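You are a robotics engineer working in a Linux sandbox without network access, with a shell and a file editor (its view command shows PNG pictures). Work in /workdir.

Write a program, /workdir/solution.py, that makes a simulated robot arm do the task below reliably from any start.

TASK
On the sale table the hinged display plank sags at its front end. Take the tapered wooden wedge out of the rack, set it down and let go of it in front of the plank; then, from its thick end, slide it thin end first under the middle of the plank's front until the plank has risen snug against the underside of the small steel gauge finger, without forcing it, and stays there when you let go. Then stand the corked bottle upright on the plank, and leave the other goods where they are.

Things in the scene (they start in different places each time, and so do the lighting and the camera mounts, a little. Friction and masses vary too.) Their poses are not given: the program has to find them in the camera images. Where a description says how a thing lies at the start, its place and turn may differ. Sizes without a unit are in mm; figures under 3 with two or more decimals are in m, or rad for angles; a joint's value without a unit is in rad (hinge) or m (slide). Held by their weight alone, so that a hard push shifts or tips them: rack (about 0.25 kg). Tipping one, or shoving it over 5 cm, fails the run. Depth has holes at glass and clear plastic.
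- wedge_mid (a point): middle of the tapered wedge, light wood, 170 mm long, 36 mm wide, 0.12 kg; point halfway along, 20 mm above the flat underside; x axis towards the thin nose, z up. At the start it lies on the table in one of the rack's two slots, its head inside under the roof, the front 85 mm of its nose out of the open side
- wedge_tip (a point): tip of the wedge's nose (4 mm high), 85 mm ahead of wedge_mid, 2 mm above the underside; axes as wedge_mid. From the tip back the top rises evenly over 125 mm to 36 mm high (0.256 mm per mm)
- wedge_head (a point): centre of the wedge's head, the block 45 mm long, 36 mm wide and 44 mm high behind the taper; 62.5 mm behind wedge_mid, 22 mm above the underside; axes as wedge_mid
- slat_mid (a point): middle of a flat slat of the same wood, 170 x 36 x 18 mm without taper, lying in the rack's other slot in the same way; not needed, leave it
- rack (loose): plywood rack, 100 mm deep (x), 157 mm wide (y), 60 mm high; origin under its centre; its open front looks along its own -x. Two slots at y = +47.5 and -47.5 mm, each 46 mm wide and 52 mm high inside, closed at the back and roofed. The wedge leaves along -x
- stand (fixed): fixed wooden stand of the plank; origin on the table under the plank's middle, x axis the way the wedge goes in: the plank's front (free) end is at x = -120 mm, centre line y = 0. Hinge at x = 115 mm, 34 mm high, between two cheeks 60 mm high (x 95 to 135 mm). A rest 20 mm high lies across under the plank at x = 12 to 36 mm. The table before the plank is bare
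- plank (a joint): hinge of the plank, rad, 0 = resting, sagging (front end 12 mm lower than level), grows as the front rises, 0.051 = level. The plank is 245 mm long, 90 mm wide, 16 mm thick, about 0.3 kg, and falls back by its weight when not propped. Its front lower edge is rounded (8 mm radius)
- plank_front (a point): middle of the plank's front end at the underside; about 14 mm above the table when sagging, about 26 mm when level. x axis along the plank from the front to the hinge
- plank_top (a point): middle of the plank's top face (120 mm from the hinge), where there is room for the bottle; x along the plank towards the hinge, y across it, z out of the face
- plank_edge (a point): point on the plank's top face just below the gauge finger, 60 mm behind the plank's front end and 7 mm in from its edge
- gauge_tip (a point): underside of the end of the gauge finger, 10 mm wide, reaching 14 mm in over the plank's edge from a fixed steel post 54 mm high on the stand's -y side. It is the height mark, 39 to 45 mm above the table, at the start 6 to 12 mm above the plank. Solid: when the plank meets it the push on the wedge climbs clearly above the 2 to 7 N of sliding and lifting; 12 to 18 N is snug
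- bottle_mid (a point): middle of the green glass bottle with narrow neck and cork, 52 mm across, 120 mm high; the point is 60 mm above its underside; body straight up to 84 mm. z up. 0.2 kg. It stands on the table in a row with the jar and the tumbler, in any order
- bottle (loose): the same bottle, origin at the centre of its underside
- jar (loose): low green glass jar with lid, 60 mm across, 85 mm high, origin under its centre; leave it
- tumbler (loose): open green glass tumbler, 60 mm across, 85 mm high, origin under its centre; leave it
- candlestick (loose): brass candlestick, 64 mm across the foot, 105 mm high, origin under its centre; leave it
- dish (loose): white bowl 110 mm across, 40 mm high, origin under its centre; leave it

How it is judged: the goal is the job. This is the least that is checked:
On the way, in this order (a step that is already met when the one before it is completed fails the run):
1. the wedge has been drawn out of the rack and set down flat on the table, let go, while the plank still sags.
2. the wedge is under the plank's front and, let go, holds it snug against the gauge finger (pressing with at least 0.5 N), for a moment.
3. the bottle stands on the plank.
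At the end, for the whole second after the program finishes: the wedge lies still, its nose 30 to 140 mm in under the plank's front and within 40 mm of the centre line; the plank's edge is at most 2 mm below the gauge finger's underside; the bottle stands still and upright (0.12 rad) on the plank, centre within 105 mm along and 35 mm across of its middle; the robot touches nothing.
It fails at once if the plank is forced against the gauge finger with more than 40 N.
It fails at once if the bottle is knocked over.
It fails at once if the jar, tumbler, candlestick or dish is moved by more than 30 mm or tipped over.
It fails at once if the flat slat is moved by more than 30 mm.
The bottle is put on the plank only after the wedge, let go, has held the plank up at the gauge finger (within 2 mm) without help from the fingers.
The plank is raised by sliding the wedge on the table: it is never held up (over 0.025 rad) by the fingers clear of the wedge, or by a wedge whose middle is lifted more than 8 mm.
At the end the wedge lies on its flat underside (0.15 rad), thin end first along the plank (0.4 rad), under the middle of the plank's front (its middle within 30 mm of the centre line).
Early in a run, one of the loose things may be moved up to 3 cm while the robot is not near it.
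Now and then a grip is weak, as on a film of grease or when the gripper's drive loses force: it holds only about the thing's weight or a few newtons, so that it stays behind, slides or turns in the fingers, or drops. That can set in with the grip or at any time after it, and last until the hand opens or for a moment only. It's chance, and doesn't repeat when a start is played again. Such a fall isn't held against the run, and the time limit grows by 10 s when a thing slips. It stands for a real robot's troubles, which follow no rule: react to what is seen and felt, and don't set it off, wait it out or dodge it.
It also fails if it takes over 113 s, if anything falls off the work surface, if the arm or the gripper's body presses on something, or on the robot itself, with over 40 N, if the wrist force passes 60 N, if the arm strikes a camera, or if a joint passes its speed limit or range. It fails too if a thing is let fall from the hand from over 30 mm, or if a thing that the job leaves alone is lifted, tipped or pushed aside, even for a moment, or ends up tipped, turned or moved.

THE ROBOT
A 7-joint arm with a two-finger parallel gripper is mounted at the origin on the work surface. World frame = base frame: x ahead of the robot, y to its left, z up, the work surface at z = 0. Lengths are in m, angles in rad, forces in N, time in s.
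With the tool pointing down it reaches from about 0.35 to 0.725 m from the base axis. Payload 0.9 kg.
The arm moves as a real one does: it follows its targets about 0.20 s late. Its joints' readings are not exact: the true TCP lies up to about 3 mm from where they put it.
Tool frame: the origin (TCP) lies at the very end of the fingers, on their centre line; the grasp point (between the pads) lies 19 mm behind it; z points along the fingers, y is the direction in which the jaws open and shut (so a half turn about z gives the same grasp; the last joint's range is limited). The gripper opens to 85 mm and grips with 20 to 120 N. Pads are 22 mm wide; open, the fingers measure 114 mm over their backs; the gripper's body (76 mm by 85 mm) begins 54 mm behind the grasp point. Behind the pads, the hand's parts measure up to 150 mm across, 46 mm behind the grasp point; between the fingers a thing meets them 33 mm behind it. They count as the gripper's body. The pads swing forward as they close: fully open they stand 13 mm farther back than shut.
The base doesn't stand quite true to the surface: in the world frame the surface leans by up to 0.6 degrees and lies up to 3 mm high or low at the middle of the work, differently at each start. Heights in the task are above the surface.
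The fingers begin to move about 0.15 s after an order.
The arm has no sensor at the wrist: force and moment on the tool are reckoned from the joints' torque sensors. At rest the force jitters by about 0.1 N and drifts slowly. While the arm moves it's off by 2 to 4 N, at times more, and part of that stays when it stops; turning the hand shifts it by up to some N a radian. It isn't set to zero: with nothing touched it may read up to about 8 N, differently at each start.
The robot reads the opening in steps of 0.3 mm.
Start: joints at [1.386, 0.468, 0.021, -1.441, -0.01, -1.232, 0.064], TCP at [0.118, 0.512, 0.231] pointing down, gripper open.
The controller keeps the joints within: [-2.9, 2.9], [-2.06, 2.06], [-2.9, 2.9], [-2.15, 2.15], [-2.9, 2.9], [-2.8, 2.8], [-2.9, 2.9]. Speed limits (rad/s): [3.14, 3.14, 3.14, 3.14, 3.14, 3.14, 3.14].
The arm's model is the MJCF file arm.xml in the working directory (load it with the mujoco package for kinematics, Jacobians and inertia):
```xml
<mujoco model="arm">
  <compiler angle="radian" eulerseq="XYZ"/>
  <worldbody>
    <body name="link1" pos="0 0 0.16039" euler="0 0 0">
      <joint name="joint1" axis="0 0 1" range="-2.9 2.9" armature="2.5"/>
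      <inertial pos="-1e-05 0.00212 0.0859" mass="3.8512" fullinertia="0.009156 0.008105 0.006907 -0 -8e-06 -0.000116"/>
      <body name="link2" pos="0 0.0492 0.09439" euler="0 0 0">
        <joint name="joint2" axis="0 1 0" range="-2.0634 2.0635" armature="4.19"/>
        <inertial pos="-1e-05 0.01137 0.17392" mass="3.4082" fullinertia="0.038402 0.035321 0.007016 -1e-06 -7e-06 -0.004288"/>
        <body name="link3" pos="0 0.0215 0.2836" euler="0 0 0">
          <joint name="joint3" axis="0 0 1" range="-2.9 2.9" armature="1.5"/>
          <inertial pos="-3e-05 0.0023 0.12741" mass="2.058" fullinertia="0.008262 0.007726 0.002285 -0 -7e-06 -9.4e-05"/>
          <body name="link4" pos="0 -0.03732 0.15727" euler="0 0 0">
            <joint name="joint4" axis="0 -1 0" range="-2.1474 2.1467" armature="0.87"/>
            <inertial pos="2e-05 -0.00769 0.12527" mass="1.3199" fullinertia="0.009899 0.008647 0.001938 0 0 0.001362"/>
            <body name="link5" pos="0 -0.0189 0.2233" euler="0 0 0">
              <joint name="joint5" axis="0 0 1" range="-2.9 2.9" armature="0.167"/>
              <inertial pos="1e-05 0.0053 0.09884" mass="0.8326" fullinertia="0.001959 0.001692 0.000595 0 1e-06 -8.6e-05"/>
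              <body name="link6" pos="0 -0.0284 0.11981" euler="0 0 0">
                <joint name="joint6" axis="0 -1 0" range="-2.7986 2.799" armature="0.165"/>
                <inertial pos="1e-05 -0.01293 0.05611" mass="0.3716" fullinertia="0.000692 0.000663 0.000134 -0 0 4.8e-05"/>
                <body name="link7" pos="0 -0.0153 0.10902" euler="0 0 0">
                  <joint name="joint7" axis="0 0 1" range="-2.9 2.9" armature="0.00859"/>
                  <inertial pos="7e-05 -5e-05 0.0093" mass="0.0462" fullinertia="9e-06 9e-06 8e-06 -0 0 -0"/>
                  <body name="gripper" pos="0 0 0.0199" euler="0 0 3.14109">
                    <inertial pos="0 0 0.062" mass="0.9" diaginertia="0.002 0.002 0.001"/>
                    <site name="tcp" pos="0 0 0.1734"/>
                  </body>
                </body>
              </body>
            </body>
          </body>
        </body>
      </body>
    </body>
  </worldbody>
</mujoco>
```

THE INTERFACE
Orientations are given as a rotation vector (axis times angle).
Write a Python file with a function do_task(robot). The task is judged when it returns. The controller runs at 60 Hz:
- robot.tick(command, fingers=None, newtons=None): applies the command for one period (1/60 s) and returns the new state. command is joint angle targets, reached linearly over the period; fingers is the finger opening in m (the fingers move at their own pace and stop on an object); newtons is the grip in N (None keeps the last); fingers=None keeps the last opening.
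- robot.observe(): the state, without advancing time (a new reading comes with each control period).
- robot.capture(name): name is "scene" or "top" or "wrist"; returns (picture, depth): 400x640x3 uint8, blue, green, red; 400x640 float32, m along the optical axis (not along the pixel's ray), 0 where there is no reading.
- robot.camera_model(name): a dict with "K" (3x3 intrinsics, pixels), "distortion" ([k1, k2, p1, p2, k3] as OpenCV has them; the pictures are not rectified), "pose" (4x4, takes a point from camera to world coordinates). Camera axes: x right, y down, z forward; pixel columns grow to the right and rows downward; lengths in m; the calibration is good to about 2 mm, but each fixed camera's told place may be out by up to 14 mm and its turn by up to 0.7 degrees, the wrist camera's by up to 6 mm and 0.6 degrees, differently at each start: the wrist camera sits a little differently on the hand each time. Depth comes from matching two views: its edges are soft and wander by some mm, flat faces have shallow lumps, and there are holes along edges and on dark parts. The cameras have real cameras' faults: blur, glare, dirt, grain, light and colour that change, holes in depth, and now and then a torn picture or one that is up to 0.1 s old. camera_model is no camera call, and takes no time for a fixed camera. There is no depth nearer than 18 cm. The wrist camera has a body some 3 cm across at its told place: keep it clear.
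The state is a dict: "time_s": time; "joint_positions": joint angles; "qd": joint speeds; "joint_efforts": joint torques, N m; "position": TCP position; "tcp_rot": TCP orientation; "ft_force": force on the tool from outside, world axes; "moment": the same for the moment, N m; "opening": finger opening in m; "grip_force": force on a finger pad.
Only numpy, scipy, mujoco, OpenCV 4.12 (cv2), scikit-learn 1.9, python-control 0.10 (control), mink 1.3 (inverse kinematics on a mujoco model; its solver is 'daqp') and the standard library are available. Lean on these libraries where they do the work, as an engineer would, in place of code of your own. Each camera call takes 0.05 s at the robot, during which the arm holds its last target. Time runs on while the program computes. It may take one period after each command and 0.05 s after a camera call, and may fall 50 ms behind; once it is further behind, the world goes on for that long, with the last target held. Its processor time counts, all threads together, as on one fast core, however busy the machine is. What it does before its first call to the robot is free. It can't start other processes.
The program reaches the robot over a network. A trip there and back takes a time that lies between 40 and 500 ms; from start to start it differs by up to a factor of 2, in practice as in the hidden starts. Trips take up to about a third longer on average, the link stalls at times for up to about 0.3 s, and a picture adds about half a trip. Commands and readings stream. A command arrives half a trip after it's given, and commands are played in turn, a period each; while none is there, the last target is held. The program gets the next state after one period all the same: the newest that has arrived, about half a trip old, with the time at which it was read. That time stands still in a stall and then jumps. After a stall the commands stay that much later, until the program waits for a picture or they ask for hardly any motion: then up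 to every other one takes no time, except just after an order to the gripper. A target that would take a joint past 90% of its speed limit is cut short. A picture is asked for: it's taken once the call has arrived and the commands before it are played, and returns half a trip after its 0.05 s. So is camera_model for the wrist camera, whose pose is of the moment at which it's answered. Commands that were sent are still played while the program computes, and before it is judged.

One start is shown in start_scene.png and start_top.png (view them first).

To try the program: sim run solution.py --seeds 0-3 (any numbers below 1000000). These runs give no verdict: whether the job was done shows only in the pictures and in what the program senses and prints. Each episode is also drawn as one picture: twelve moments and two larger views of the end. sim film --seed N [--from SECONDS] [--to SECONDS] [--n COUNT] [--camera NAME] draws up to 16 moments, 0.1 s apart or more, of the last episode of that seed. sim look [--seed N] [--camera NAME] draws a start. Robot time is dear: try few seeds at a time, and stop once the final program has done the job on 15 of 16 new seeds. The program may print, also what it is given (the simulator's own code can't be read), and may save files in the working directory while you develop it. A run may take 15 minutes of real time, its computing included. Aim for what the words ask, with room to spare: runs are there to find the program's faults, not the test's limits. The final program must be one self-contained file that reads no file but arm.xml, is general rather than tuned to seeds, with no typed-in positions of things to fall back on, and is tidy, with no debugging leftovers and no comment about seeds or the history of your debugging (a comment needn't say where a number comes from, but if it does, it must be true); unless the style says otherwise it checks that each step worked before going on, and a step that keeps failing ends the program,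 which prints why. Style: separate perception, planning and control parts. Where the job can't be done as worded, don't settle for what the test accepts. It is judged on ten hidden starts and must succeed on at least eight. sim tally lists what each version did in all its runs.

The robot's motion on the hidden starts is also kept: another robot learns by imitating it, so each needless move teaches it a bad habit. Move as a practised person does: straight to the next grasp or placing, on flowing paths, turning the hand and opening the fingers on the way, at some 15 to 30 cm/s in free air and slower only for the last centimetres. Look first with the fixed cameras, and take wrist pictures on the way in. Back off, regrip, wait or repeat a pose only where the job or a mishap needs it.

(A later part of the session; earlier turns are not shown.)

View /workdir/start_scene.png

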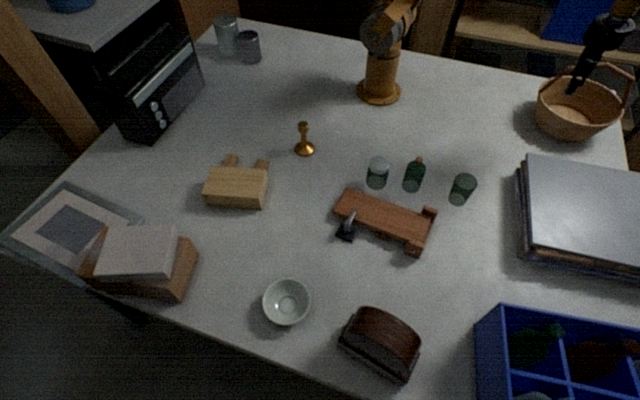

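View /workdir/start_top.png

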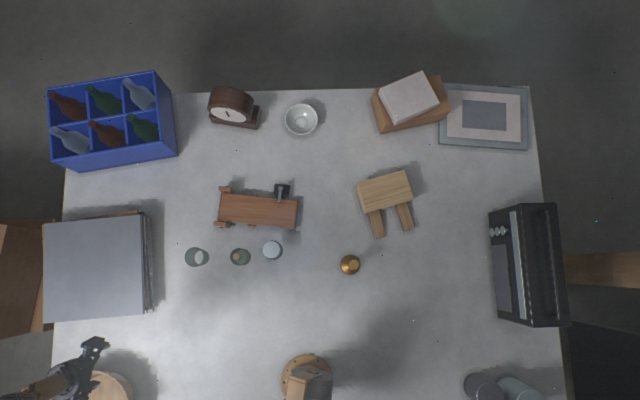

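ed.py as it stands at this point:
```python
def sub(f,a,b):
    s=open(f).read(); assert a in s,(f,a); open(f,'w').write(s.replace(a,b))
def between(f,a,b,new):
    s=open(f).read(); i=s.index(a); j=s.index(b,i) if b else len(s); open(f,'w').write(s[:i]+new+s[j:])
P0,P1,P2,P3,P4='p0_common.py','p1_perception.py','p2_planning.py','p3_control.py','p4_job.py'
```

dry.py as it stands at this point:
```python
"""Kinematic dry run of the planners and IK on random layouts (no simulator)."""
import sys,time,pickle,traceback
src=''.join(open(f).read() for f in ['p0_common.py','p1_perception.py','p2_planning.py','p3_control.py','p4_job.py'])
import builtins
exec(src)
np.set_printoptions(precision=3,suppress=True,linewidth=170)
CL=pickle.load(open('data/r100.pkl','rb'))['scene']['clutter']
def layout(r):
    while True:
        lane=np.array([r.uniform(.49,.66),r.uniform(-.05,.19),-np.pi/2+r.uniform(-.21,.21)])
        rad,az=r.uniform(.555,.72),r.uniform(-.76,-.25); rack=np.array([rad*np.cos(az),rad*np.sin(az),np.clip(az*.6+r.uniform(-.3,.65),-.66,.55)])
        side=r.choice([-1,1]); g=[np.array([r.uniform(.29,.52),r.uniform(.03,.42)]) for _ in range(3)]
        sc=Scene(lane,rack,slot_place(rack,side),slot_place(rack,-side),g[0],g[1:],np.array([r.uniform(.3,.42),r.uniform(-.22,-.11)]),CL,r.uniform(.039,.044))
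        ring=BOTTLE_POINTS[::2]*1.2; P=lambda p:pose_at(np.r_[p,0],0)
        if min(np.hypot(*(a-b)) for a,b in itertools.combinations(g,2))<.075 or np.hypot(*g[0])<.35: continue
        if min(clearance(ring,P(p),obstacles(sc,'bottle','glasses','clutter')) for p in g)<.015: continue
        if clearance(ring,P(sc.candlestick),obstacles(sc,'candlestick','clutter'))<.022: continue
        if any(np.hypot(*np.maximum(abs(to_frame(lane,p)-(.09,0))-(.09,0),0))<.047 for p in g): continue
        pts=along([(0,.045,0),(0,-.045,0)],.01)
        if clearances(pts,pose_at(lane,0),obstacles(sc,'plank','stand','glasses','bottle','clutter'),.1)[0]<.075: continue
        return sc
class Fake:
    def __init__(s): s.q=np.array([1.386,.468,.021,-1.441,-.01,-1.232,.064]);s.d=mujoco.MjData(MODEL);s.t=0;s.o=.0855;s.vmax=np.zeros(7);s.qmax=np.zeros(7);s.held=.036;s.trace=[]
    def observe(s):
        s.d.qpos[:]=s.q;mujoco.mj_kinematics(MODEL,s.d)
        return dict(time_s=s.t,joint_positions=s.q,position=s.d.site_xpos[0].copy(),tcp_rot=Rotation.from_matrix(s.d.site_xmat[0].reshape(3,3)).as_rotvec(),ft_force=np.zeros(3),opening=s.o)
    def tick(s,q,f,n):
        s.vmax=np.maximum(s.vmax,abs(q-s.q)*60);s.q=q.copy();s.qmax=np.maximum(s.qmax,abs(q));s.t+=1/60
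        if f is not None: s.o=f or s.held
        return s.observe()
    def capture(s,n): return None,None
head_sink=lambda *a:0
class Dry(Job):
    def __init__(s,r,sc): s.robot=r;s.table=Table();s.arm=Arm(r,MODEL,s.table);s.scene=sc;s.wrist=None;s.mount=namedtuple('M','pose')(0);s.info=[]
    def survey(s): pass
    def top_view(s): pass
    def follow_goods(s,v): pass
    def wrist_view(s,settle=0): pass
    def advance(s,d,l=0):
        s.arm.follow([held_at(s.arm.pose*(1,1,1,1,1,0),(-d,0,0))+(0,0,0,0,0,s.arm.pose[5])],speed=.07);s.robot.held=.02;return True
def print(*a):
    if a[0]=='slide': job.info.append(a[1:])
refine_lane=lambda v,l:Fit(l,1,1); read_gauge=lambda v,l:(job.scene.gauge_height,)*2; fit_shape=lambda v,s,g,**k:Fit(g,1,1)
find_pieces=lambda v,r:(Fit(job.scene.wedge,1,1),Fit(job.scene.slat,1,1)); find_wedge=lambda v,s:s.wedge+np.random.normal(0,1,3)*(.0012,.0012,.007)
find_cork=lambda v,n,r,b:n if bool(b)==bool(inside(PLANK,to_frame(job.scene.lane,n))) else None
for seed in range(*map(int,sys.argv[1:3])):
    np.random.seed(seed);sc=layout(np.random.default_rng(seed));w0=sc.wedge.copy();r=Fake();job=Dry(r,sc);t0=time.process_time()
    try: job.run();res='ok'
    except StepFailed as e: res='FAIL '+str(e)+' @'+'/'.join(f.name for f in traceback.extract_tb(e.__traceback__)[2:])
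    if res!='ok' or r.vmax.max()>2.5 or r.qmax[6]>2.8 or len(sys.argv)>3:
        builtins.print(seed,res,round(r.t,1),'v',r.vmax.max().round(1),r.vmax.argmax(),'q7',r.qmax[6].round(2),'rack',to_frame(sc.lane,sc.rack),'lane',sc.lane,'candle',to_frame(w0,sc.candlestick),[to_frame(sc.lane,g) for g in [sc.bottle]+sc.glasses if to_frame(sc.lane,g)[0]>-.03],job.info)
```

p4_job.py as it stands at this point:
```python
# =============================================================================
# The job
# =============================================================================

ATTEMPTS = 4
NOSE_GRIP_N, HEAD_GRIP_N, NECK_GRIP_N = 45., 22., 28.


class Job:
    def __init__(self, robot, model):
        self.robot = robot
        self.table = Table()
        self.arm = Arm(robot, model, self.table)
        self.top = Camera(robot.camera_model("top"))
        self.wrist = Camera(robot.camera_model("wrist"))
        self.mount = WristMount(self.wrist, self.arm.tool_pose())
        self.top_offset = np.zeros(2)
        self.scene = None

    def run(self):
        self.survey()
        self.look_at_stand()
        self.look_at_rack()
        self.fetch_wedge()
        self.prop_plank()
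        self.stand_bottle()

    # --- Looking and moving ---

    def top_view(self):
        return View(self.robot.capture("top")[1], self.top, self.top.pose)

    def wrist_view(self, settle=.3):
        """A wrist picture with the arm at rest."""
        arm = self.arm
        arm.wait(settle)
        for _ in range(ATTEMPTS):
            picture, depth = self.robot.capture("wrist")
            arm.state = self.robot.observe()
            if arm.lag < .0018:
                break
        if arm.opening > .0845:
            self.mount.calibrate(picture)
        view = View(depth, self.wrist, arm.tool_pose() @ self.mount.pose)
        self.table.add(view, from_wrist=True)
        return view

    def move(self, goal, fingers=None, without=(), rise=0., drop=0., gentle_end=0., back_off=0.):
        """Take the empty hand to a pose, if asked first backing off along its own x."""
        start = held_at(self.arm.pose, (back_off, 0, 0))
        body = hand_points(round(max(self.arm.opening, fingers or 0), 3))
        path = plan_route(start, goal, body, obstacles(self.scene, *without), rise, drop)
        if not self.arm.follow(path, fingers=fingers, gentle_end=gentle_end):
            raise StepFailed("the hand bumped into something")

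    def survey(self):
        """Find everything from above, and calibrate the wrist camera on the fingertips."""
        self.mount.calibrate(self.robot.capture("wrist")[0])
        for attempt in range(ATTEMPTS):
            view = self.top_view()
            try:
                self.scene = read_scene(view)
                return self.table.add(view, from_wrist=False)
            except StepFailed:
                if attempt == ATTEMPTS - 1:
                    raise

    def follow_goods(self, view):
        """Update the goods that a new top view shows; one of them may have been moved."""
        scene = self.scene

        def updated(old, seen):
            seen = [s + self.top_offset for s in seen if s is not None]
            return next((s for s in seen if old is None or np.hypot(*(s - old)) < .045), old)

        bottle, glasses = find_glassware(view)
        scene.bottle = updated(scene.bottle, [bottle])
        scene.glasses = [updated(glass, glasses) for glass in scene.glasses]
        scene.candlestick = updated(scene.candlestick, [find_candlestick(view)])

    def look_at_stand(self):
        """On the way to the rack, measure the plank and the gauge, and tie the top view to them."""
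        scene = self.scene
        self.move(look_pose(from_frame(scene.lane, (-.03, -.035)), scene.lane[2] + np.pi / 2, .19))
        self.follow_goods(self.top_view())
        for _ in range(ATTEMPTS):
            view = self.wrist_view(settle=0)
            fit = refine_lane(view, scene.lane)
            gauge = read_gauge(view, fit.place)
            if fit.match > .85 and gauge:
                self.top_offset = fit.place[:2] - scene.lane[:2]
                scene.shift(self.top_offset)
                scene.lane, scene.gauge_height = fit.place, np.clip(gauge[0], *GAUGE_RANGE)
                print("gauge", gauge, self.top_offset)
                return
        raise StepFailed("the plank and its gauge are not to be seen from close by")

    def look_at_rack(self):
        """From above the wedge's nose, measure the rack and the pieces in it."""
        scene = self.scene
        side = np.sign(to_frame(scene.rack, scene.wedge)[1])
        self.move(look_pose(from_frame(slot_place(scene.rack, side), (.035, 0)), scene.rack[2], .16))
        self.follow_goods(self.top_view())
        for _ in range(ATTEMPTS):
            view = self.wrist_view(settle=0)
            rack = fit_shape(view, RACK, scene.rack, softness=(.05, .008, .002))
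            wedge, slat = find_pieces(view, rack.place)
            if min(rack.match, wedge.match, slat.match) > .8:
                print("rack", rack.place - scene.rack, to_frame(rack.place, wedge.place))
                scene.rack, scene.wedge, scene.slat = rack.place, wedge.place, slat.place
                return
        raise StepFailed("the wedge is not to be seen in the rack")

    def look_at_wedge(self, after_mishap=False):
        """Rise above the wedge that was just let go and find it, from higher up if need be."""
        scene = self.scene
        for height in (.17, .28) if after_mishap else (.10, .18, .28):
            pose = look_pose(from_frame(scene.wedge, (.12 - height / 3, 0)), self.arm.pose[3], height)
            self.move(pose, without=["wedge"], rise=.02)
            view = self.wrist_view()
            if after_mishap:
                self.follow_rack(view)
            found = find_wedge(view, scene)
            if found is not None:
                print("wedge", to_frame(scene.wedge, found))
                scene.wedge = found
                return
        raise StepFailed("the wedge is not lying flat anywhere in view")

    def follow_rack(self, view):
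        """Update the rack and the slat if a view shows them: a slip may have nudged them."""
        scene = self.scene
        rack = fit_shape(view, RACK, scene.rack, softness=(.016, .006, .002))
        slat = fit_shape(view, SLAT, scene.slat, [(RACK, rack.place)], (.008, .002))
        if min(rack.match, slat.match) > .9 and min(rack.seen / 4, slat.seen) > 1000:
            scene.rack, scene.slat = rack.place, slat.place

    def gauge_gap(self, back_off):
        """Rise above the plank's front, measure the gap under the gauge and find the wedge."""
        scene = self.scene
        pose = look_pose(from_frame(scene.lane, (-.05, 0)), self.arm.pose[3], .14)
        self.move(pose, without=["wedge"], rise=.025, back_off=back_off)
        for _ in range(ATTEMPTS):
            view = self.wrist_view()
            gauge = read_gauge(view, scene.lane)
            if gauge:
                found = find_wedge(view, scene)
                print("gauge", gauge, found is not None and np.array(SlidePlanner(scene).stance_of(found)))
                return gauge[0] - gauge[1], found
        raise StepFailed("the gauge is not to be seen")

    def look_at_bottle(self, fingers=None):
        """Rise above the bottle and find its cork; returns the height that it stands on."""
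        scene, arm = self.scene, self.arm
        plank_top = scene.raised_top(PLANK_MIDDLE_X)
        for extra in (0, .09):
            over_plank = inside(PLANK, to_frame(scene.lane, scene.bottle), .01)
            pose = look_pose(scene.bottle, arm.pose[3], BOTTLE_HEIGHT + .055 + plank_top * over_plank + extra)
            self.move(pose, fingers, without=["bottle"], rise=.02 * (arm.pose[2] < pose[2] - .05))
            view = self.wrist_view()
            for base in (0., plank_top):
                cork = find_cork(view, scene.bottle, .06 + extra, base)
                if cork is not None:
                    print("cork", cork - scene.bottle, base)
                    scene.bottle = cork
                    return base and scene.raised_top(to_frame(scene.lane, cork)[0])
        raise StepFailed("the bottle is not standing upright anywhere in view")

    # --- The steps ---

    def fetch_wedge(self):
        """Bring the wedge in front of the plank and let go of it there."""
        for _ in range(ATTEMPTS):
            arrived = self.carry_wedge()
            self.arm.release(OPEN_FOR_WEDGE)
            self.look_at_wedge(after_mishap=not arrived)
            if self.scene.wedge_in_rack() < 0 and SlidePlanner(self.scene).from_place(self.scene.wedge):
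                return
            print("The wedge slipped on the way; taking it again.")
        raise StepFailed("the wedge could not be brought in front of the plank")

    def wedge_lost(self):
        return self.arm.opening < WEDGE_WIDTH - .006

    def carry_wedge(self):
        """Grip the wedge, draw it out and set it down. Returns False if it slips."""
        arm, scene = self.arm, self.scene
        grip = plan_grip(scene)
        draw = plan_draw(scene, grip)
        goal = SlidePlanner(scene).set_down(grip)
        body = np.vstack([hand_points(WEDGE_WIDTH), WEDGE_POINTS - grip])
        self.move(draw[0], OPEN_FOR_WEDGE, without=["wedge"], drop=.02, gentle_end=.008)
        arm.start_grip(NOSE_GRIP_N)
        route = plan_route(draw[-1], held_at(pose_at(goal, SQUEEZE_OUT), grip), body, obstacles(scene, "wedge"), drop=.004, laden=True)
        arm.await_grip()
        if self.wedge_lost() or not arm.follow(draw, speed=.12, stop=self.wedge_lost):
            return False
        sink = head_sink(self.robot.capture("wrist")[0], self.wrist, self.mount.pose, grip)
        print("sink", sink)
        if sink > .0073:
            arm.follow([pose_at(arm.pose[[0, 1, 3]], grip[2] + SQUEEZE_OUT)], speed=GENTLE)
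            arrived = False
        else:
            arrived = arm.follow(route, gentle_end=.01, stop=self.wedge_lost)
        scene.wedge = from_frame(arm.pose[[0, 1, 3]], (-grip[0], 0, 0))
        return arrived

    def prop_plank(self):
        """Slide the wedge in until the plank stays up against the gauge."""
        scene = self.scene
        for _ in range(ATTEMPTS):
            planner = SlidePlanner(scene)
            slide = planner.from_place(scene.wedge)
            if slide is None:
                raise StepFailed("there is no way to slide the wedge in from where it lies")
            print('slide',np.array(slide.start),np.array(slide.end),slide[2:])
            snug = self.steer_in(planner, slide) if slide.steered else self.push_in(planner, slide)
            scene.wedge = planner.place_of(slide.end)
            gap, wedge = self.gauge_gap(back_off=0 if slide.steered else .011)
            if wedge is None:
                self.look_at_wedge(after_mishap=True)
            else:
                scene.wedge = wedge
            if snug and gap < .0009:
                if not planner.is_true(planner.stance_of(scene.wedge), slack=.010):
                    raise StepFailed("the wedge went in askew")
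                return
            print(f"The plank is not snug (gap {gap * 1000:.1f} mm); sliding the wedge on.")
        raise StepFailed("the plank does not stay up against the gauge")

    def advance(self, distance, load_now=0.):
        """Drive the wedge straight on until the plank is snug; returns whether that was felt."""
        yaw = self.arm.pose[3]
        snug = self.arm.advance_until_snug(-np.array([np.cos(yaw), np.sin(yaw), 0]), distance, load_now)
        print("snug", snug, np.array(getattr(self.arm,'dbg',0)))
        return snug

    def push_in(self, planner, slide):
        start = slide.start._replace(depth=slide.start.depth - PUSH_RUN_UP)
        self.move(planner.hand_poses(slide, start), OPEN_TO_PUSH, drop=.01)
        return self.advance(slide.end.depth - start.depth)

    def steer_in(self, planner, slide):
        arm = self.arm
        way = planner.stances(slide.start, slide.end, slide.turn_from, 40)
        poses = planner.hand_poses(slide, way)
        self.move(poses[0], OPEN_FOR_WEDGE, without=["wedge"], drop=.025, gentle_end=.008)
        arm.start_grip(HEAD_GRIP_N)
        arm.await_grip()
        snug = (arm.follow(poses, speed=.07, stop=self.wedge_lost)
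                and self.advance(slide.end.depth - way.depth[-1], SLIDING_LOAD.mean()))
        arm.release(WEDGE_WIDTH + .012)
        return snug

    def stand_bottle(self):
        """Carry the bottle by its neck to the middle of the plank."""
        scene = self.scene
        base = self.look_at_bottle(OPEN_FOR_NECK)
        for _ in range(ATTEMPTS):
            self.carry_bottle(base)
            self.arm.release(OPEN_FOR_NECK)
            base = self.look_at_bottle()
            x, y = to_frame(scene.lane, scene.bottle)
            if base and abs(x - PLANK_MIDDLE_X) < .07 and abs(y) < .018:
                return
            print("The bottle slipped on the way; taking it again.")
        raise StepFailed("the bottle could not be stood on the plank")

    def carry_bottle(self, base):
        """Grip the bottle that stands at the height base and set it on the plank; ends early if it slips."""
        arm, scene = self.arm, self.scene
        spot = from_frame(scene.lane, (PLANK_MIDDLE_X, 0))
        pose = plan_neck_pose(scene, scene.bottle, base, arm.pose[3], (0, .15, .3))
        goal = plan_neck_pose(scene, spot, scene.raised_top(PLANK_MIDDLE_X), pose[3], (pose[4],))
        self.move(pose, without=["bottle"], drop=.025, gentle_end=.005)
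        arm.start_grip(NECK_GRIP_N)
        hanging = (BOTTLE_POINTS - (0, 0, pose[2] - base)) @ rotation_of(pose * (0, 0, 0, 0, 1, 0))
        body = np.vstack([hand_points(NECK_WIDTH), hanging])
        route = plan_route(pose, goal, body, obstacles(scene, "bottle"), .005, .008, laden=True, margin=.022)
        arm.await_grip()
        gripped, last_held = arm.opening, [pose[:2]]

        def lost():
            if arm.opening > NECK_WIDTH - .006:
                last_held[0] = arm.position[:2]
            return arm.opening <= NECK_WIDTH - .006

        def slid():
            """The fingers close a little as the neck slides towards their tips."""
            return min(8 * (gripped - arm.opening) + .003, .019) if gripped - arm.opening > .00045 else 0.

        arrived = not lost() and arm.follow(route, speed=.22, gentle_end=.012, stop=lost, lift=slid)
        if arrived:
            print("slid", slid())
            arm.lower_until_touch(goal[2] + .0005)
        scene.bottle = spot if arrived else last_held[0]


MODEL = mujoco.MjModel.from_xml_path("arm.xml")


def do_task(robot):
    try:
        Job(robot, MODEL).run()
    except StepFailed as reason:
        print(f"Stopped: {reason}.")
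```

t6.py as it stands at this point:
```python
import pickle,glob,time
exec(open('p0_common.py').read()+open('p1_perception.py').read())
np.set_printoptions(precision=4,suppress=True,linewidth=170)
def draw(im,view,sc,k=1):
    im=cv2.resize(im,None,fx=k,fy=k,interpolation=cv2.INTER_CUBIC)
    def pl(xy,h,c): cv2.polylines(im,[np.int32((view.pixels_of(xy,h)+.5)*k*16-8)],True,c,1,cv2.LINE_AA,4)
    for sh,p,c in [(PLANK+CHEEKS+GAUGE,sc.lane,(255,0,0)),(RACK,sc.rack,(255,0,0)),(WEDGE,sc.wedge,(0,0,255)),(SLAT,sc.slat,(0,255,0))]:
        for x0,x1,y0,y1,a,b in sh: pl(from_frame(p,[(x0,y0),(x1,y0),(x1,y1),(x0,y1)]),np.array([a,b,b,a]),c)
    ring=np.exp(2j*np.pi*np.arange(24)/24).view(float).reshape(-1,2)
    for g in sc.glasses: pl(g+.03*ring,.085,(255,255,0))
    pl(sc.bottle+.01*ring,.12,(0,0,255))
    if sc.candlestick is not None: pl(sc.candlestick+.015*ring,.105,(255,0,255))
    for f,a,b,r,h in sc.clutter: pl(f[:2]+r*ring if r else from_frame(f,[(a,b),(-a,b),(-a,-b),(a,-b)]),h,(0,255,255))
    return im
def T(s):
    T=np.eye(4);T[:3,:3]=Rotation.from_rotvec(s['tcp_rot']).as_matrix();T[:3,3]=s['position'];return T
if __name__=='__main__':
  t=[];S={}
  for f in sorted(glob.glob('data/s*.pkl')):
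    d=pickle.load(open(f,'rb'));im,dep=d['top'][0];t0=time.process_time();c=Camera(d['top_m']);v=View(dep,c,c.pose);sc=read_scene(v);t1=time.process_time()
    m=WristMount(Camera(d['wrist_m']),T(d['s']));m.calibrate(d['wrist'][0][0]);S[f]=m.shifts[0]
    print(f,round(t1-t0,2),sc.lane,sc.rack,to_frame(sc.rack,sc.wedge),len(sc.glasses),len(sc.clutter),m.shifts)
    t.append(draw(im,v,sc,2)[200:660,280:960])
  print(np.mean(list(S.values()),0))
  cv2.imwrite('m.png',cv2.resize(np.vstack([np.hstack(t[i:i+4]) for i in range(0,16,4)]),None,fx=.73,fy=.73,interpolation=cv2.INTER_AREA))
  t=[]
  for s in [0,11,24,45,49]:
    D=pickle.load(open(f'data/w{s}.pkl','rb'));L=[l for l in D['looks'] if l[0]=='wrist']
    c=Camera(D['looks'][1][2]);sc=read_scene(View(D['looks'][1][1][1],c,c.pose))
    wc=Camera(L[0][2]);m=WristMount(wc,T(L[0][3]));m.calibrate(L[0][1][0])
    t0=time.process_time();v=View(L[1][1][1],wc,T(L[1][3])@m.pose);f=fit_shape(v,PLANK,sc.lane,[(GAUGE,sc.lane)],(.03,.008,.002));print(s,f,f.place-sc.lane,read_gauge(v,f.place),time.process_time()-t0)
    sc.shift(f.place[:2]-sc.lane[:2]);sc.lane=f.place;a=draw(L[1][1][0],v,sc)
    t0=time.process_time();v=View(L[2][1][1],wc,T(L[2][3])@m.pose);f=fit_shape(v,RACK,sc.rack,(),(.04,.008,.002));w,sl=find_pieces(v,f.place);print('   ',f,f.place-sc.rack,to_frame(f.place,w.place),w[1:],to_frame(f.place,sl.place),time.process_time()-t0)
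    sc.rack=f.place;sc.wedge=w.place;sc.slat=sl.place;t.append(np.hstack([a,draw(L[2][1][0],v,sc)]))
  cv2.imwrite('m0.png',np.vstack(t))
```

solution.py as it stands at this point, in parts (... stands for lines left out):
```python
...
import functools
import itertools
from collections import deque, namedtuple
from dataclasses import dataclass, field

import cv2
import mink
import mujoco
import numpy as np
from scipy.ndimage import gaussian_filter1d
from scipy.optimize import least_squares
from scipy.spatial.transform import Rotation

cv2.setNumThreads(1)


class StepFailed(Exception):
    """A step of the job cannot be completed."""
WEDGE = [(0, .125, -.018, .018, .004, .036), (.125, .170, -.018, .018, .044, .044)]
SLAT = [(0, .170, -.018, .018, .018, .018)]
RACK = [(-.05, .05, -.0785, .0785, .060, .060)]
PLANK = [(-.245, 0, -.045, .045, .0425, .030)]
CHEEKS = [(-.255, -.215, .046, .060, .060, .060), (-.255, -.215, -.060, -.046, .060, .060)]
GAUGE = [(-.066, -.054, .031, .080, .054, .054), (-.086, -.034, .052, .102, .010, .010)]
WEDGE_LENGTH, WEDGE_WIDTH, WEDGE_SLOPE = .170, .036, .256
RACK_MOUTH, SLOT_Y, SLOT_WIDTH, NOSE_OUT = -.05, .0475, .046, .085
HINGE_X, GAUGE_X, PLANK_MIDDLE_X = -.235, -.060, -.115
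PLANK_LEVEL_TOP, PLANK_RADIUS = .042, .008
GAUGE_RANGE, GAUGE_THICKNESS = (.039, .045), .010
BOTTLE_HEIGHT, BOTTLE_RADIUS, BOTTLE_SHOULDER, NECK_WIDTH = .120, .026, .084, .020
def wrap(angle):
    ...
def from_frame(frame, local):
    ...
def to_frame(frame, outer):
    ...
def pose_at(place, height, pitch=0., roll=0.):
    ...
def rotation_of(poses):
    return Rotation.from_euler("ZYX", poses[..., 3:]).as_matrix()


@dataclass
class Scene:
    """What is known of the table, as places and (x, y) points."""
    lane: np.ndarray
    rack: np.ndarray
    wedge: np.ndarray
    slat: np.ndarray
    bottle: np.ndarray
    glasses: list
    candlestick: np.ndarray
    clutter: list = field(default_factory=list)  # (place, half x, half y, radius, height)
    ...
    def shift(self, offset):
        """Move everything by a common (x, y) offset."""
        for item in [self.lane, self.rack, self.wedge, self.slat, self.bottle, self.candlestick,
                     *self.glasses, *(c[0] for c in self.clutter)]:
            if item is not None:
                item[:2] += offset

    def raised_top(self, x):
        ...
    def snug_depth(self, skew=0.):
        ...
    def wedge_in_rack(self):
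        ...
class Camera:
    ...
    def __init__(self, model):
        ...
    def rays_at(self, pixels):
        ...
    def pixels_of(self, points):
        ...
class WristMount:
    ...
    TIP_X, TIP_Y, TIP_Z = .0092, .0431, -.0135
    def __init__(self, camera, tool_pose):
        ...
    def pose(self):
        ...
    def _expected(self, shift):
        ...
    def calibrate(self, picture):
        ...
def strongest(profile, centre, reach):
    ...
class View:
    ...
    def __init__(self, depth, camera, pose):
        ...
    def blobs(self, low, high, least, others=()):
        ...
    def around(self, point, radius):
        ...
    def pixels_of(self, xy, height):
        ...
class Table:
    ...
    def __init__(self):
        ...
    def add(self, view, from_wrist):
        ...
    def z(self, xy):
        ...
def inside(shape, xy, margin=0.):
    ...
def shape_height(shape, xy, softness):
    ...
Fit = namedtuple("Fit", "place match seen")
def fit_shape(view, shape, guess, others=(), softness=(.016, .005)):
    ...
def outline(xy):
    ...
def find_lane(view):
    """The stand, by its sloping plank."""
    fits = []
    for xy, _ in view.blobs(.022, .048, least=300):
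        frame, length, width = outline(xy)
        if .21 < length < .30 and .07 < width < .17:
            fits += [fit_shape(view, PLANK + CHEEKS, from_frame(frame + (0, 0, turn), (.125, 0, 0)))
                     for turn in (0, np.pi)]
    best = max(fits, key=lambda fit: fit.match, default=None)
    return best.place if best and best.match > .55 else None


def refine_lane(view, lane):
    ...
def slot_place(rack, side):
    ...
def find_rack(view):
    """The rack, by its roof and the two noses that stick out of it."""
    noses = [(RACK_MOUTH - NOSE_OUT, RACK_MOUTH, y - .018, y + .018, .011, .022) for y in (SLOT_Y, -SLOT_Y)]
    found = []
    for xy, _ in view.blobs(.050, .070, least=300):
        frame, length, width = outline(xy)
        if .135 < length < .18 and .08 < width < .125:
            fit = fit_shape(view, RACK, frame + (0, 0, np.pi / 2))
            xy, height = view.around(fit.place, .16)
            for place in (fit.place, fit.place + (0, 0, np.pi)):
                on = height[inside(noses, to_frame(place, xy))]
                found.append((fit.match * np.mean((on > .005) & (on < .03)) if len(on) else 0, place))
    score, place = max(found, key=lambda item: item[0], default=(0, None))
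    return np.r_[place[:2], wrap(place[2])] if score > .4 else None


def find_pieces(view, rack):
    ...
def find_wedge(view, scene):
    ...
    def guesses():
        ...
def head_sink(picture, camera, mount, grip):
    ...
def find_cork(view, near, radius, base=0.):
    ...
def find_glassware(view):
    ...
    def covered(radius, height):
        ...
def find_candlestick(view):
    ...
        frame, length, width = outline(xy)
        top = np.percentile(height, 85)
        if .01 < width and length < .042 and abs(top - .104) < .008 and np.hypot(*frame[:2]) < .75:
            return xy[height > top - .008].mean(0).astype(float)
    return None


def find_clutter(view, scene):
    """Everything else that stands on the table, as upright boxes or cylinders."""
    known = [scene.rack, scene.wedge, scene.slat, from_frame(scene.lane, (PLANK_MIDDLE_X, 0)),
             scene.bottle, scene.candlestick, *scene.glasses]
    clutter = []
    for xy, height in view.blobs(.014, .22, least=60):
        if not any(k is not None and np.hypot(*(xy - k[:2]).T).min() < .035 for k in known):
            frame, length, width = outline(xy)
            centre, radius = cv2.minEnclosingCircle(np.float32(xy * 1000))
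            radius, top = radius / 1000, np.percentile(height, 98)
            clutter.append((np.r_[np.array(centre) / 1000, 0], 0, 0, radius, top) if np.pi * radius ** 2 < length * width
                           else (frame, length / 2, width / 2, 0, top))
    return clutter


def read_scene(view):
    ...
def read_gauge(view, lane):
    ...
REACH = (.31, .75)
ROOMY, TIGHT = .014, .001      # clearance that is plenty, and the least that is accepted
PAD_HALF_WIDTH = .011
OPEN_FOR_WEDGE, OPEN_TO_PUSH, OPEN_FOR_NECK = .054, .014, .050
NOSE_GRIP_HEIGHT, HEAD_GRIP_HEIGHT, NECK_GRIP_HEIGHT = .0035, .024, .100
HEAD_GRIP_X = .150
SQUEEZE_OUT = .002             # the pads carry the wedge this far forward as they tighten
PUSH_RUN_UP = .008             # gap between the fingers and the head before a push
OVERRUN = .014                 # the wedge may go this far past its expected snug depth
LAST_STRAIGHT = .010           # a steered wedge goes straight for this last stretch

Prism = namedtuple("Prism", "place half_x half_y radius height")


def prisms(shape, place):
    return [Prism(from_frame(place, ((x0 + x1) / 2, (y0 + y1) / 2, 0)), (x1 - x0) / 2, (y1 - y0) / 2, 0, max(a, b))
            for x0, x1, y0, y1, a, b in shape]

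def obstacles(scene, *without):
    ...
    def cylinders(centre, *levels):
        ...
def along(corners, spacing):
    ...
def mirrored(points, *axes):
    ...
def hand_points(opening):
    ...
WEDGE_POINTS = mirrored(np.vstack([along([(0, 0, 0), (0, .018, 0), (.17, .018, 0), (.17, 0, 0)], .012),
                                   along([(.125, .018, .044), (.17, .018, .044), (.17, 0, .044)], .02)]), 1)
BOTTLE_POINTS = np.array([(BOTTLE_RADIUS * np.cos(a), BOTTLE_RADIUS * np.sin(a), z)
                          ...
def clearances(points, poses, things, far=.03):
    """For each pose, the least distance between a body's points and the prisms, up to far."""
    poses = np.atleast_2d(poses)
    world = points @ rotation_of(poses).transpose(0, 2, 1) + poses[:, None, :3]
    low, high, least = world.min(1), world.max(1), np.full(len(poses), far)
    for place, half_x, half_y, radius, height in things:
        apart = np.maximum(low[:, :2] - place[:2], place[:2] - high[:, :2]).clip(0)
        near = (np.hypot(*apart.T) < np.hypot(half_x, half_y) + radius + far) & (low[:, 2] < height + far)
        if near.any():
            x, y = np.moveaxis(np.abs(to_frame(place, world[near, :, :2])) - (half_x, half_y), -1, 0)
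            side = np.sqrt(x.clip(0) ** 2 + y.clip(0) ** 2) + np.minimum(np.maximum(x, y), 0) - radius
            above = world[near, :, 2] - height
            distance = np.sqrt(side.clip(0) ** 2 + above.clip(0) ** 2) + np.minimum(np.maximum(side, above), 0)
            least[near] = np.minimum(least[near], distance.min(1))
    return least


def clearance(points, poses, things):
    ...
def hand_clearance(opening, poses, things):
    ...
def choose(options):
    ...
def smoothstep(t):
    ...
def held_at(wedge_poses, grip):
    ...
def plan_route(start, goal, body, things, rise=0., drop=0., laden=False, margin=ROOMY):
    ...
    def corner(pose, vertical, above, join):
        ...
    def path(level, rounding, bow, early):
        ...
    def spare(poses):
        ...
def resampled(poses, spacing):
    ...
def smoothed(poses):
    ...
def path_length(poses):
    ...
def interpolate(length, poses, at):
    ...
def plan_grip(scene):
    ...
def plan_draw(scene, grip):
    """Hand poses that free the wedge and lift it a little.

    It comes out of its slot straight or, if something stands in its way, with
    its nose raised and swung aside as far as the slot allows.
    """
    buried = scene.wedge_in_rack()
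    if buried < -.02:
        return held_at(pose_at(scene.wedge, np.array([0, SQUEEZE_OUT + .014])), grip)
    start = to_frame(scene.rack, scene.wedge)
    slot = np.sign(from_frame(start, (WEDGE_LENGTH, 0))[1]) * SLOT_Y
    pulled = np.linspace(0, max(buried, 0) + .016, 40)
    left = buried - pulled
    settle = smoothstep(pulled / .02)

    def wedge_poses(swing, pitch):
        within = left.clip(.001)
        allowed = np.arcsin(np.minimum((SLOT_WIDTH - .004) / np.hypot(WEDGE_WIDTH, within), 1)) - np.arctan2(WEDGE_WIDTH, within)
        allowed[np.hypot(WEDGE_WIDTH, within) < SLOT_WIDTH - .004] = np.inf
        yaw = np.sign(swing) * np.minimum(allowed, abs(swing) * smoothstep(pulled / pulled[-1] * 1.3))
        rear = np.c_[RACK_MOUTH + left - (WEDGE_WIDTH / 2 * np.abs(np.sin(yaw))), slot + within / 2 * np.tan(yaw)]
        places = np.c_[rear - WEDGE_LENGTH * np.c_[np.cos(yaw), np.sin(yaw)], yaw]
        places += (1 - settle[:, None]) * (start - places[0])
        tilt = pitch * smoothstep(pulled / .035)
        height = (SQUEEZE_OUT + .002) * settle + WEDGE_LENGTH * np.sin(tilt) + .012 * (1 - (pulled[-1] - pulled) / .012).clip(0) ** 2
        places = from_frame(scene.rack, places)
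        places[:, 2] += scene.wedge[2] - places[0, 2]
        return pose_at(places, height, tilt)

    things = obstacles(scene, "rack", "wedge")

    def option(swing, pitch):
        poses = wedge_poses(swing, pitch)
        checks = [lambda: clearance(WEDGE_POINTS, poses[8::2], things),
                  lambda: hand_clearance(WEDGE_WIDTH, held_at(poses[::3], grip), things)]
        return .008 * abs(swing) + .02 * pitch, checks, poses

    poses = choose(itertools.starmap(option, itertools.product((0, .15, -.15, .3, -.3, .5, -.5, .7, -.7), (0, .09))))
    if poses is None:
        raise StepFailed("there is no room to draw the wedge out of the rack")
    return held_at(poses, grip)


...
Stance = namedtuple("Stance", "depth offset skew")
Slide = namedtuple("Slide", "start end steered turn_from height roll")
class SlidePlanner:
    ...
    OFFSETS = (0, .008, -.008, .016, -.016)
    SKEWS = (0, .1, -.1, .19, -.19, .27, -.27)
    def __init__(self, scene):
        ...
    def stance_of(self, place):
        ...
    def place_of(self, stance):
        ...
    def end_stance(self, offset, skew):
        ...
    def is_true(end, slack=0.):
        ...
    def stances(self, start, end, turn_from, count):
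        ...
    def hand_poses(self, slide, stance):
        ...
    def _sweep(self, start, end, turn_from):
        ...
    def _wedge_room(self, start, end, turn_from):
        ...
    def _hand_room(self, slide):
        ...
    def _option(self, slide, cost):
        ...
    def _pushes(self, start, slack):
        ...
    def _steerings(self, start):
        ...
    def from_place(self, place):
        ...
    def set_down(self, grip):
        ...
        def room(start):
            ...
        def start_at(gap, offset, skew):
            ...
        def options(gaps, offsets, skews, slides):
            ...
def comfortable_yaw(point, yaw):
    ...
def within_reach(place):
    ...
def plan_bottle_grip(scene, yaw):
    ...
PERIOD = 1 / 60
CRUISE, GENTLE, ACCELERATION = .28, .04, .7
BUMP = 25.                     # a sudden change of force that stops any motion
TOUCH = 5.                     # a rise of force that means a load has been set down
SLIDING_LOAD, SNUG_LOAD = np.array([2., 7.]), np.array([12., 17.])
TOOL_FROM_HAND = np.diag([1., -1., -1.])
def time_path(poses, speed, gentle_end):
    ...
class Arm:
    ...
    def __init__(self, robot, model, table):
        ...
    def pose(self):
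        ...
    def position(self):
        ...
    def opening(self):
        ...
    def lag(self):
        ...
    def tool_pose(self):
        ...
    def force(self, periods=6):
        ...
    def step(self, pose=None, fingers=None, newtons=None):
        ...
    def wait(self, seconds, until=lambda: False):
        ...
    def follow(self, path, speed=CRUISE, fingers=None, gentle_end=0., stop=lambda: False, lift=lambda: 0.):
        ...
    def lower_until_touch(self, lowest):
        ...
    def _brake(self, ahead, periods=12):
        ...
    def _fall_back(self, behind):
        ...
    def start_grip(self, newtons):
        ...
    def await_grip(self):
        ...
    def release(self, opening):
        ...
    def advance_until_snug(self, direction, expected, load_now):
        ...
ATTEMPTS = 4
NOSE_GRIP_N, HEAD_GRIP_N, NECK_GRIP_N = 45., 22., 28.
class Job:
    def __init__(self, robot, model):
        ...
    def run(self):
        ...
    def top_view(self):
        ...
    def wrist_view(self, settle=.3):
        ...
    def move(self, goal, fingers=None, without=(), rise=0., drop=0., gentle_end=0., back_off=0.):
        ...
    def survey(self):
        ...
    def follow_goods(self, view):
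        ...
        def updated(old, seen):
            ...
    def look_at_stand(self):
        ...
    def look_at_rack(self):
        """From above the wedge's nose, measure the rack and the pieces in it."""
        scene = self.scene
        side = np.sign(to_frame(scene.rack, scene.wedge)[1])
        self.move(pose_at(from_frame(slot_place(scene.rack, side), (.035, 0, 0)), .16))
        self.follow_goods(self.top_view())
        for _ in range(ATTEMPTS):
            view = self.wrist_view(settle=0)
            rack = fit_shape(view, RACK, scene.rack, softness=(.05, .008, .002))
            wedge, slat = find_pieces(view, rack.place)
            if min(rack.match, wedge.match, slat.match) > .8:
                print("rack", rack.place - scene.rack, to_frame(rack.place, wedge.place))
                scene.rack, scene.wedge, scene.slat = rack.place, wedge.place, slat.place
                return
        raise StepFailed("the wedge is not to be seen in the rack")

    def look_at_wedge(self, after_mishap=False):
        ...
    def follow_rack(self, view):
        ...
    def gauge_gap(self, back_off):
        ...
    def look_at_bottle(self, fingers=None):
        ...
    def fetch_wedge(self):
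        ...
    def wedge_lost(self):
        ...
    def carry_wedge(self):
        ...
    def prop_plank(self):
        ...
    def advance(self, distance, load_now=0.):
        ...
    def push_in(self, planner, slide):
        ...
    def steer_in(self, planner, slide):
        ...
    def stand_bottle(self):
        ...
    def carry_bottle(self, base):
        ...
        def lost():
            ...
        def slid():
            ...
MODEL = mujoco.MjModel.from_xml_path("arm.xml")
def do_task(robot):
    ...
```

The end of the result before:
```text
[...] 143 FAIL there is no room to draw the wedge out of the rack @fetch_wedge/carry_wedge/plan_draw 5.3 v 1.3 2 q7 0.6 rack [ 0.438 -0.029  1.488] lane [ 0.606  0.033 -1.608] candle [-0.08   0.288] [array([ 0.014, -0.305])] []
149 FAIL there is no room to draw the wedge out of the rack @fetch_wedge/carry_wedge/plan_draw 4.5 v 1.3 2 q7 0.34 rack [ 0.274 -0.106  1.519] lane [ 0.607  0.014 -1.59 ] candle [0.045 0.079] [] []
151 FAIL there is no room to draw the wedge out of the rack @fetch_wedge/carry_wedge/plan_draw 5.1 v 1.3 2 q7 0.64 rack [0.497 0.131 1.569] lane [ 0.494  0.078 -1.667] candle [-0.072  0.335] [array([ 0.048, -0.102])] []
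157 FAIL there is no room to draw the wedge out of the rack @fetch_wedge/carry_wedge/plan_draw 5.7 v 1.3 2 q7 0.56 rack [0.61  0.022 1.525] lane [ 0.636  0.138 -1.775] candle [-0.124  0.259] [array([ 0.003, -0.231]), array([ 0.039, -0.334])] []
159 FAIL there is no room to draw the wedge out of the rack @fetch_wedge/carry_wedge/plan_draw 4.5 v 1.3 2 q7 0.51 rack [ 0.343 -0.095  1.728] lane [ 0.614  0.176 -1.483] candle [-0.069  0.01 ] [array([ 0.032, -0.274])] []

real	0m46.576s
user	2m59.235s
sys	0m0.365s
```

```bash
cd /workdir; cat > dbg.py <<'E'
import sys
exec(open('dry.py').read().split('for seed in range(*map')[0])
P=builtins.print
for c in CL: P(c)
for seed in [7,23,76,90,97,149,159]:
    sc=layout(np.random.default_rng(seed));g=plan_grip(sc)
    P(seed,sc.rack,g,sc.wedge_in_rack())
    h=held_at(pose_at(from_frame(sc.wedge,[(-x,0,0) for x in (0,.05,.1)]),0.003),g);P('  ',spare_reach(h),clearances(hand_points(.036),h,obstacles(sc,'rack','wedge')),clearances(hand_points(.036),h,obstacles(sc,'rack','wedge','clutter')))
E
python dbg.py
```

```text
(array([0.862, 0.217, 1.382]), 0.08656022644042968, 0.042276893615722656, 0, np.float32(0.1711592))
(array([ 0.805, -0.307,  1.229]), 0.07183284759521484, 0.0337742919921875, 0, np.float32(0.13354081))
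(array([ 0.802, -0.037,  0.   ]), 0, 0, 0.05981796646118164, np.float32(0.03521459))
(array([0.72 , 0.493, 2.116]), 0.10159500122070313, 0.03800393676757813, 0, np.float32(0.14801034))
(array([ 0.337, -0.662,  0.325]), 0.17914210510253906, 0.1107529525756836, 0, np.float32(0.21236628))
(array([0.365, 0.648, 0.112]), 0.16562652587890625, 0.1653270721435547, 0, np.float32(0.08921601))
7 [ 0.572 -0.435 -0.538] [0.059 0.    0.004] 0.08500000000000008
   [0.127 0.176 0.172] [-0.004  0.016  0.03 ] [0.03 0.03 0.03]
23 [ 0.495 -0.462 -0.129] [0.059 0.    0.004] 0.08500000000000002
   [0.129 0.165 0.198] [-0.054 -0.032 -0.01 ] [0.03 0.03 0.03]
76 [ 0.507 -0.444 -0.439] [0.059 0.    0.004] 0.08499999999999999
   [0.16  0.191 0.146] [-0.018  0.011  0.03 ] [0.03 0.03 0.03]
90 [ 0.461 -0.421  0.084] [0.059 0.    0.004] 0.08500000000000008
   [0.164 0.191 0.183] [-0.024 -0.013 -0.001] [0.03 0.03 0.03]
97 [ 0.51  -0.429  0.173] [0.059 0.    0.004] 0.08500000000000008
   [0.118 0.143 0.165] [-0.052 -0.048 -0.04 ] [0.03 0.03 0.03]
149 [ 0.496 -0.258 -0.071] [0.059 0.    0.004] 0.08499999999999999
   [0.091 0.045 0.001] [-0.003  0.008  0.03 ] [-0.003  0.008  0.03 ]
159 [ 0.549 -0.174  0.245] [0.059 0.    0.004] 0.085
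   [0.107 0.065 0.026] [ 0.03   0.022 -0.007] [ 0.03   0.022 -0.007]
```

```bash
cd /workdir; python - <<'E'
from ed import *
sub(P0,"# (place, half x, half y, radius, height)","# (outline points, height)")
sub(P0,"item[:2] += offset","item[..., :2] += offset")
sub(P0,"from scipy.spatial.transform","from scipy.spatial import ConvexHull\nfrom scipy.spatial.transform")
sub(P1,"as upright boxes or cylinders","as convex outlines with heights")
between(P1,"            frame, length, width = outline(xy)\n            centre, radius = cv2.minE","    return clutter","            clutter.append((cv2.convexHull(xy)[:, 0].astype(float), np.percentile(height, 98)))\n")
sub(P1,"def find_clutter(",'''def refine_candlestick(view, scene):
    """The candlestick from close by, by its low conical foot; unchanged if too little of that shows."""
    xy, height = view.around(scene.candlestick, .065)
    use = (height < .022) & ~np.any([inside(SLAT, to_frame(p, xy), .004) for p in (scene.wedge, scene.slat)], axis=0)
    xy, height = xy[use][::3], height[use][::3]
    if np.sum(height > .005) < 150:
        return scene.candlestick

    def errors(centre):
        return np.interp(np.hypot(*(xy - centre).T), (.008, .031, .033), (.019, .006, 0)) - height

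    fit = least_squares(errors, xy[height > .005].mean(0).astype(float), loss="soft_l1", f_scale=.002, x_scale=.001)
    return fit.x if np.mean(np.abs(fit.fun[height > .005]) < .003) > .8 else scene.candlestick


def find_clutter(''')
between(P2,'Prism = namedtuple','def along','''# An upright convex prism: its sides as rows (normal x, normal y, offset), and a box round it.
Prism = namedtuple("Prism", "sides low high")
ROUND = np.exp(2j * np.pi * np.arange(16) / 16).view(float).reshape(-1, 2)


def prism(corners, top, normals=ROUND, radius=0., bottom=0.):
    corners = np.atleast_2d(corners)
    return Prism(np.float32(np.c_[normals, (corners @ normals.T).max(0) + radius]),
                 np.r_[corners.min(0) - radius, bottom], np.r_[corners.max(0) + radius, top])


def prisms(shape, place):
    normals = from_frame(place * (0, 0, 1), ROUND[::2])
    return [prism(from_frame(place, list(itertools.product((x0, x1), (y0, y1)))), max(a, b), normals)
            for x0, x1, y0, y1, a, b in shape]


def obstacles(scene, *without):
    """The things on the table as prisms; round things and clutter are a little oversize."""
    def cylinders(centre, *levels):
        return [] if centre is None else [prism(centre, top, radius=r + .003, bottom=bottom) for r, bottom, top in levels]

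    things = {
        "plank": prisms([(*PLANK[0][:4], .046, .046), GAUGE[0]], scene.lane),
        "stand": prisms([*CHEEKS, GAUGE[1]], scene.lane),
        "rack": prisms(RACK, scene.rack),
        "slat": prisms(SLAT, scene.slat),
        "wedge": prisms([(0, .07, -.018, .018, .022, .022), (.07, .125, -.018, .018, .036, .036), WEDGE[1]], scene.wedge),
        "bottle": cylinders(scene.bottle, (BOTTLE_RADIUS, 0, BOTTLE_SHOULDER + .008), (.014, 0, BOTTLE_HEIGHT)),
        "glasses": [p for glass in scene.glasses for p in cylinders(glass, (.030, 0, .085))],
        "candlestick": cylinders(scene.candlestick, (.032, 0, .010), (.022, 0, .017), (.009, 0, .07), (.015, .066, .105)),
        "clutter": [prism(xy, top, ConvexHull(xy).equations[:, :2], .006) for xy, top in scene.clutter],
    }
    return [p for name, group in things.items() if name not in without for p in group]


''')
between(P2,"    for place, half_x, half_y, radius, height in things:","    return least","""    for sides, lowest, highest in things:
        near = np.all((low < highest + far) & (high > lowest - far), axis=1)
        if near.any():
            x, y, z = np.float32(world[near]).reshape(-1, 3).T
            side = (sides[:, :2] @ np.array([x, y]) - sides[:, 2:]).max(0)
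            above = np.maximum(z - highest[2], lowest[2] - z if lowest[2] else -1)
            distance = np.sqrt(side.clip(0) ** 2 + above.clip(0) ** 2) + np.minimum(np.maximum(side, above), 0)
            least[near] = np.minimum(least[near], distance.reshape(-1, len(points)).min(1))
""")
sub(P2,"tilt = pitch * smoothstep(pulled / .035)","tilt = np.minimum(pitch * smoothstep(pulled / (.35 * pitch + .005)), .004 / within.clip(max=.045))")
sub(P2,".7, -.7), (0, .09))",".7, -.7), (0, .09, .22))")
sub(P4,"        self.move(look_pose(from_frame(slot_place(scene.rack, side), (.035, 0)), scene.rack[2], .16))\n","""        tip = slot_place(scene.rack, side)
        crowded = scene.candlestick is not None and np.hypot(*(scene.candlestick - tip[:2])) < .14
        along_nose, height = (-.005, .19) if crowded else (.03, .16)
        self.move(look_pose(from_frame(tip, (along_nose, 0)), tip[2], height))
""")
sub(P4,"rack.place, wedge.place, slat.place\n","""rack.place, wedge.place, slat.place
                if crowded:
                    print("candle", refine_candlestick(view, scene) - scene.candlestick, to_frame(scene.wedge, scene.candlestick))
                    scene.candlestick = refine_candlestick(view, scene)
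""")
sub('dry.py',"CL=pickle.load(open('data/r100.pkl','rb'))['scene']['clutter']","_d=pickle.load(open('data/s18.pkl','rb'));_c=Camera(_d['top_m']);CL=read_scene(View(_d['top'][0][1],_c,_c.pose)).clutter")
sub('dry.py',"head_sink=","refine_candlestick=lambda v,s:s.candlestick\nhead_sink=")
sub('dry.py',"CL,r.uniform","[(a.copy(),b) for a,b in CL],r.uniform")
sub('t6.py',"for f,a,b,r,h in sc.clutter: pl(f[:2]+r*ring if r else from_frame(f,[(a,b),(-a,b),(-a,-b),(a,-b)]),h,(0,255,255))","for xy,h in sc.clutter: pl(xy,0,(0,255,255))")
E
cat > t10.py <<'E'
exec(open('t6.py').read().split("if __name__")[0])
for s in [0,11,24,45]:
    D=pickle.load(open(f'data/w{s}.pkl','rb'));L=[l for l in D['looks'] if l[0]=='wrist']
    c=Camera(D['looks'][1][2]);sc=read_scene(View(D['looks'][1][1][1],c,c.pose))
    wc=Camera(L[0][2]);m=WristMount(wc,T(L[0][3]));m.calibrate(L[0][1][0])
    v=View(L[1][1][1],wc,T(L[1][3])@m.pose);f=refine_lane(v,sc.lane);sc.shift(f.place[:2]-sc.lane[:2])
    print(s,sc.candlestick,'stand look',refine_candlestick(v,sc),find_candlestick(v),end=' ')
    v=View(L[2][1][1],wc,T(L[2][3])@m.pose);print('rack look',refine_candlestick(v,sc))
d=pickle.load(open('data/s18.pkl','rb'));c=Camera(d['top_m']);v=View(d['top'][0][1],c,c.pose);cv2.imwrite('m.png',draw(d['top'][0][0],v,read_scene(v),2))
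E
python t10.py; export OMP_NUM_THREADS=1; time (for i in 0 1 2 3; do python dry.py $((i*70)) $((i*70+70)) > d$i.txt 2>&1 & done; wait); cat d?.txt
```

View /workdir/m.png

```text
0 [ 0.3248 -0.1839] stand look [ 0.3248 -0.1839] None rack look [ 0.3319 -0.1844]
11 [ 0.3452 -0.1587] stand look [ 0.3477 -0.1568] None rack look [ 0.3495 -0.1564]
24 [ 0.3799 -0.1852] stand look [ 0.3799 -0.1852] None rack look [ 0.3792 -0.182 ]
45 [ 0.3888 -0.1381] stand look [ 0.3891 -0.139 ] None rack look [ 0.3919 -0.1382]
101 FAIL there is no room to set the wedge down in front of the plank @fetch_wedge/carry_wedge/set_down 4.1 v 1.3 2 q7 0.15 rack [0.166 0.018 1.517] lane [ 0.609 -0.007 -1.542] candle [-0.178 -0.028] [] []
149 FAIL there is no room to draw the wedge out of the rack @fetch_wedge/carry_wedge/plan_draw 4.7 v 1.3 2 q7 0.37 rack [ 0.274 -0.106  1.519] lane [ 0.607  0.014 -1.59 ] candle [0.045 0.079] [] []

real	1m15.084s
user	4m54.827s
sys	0m0.365s
```

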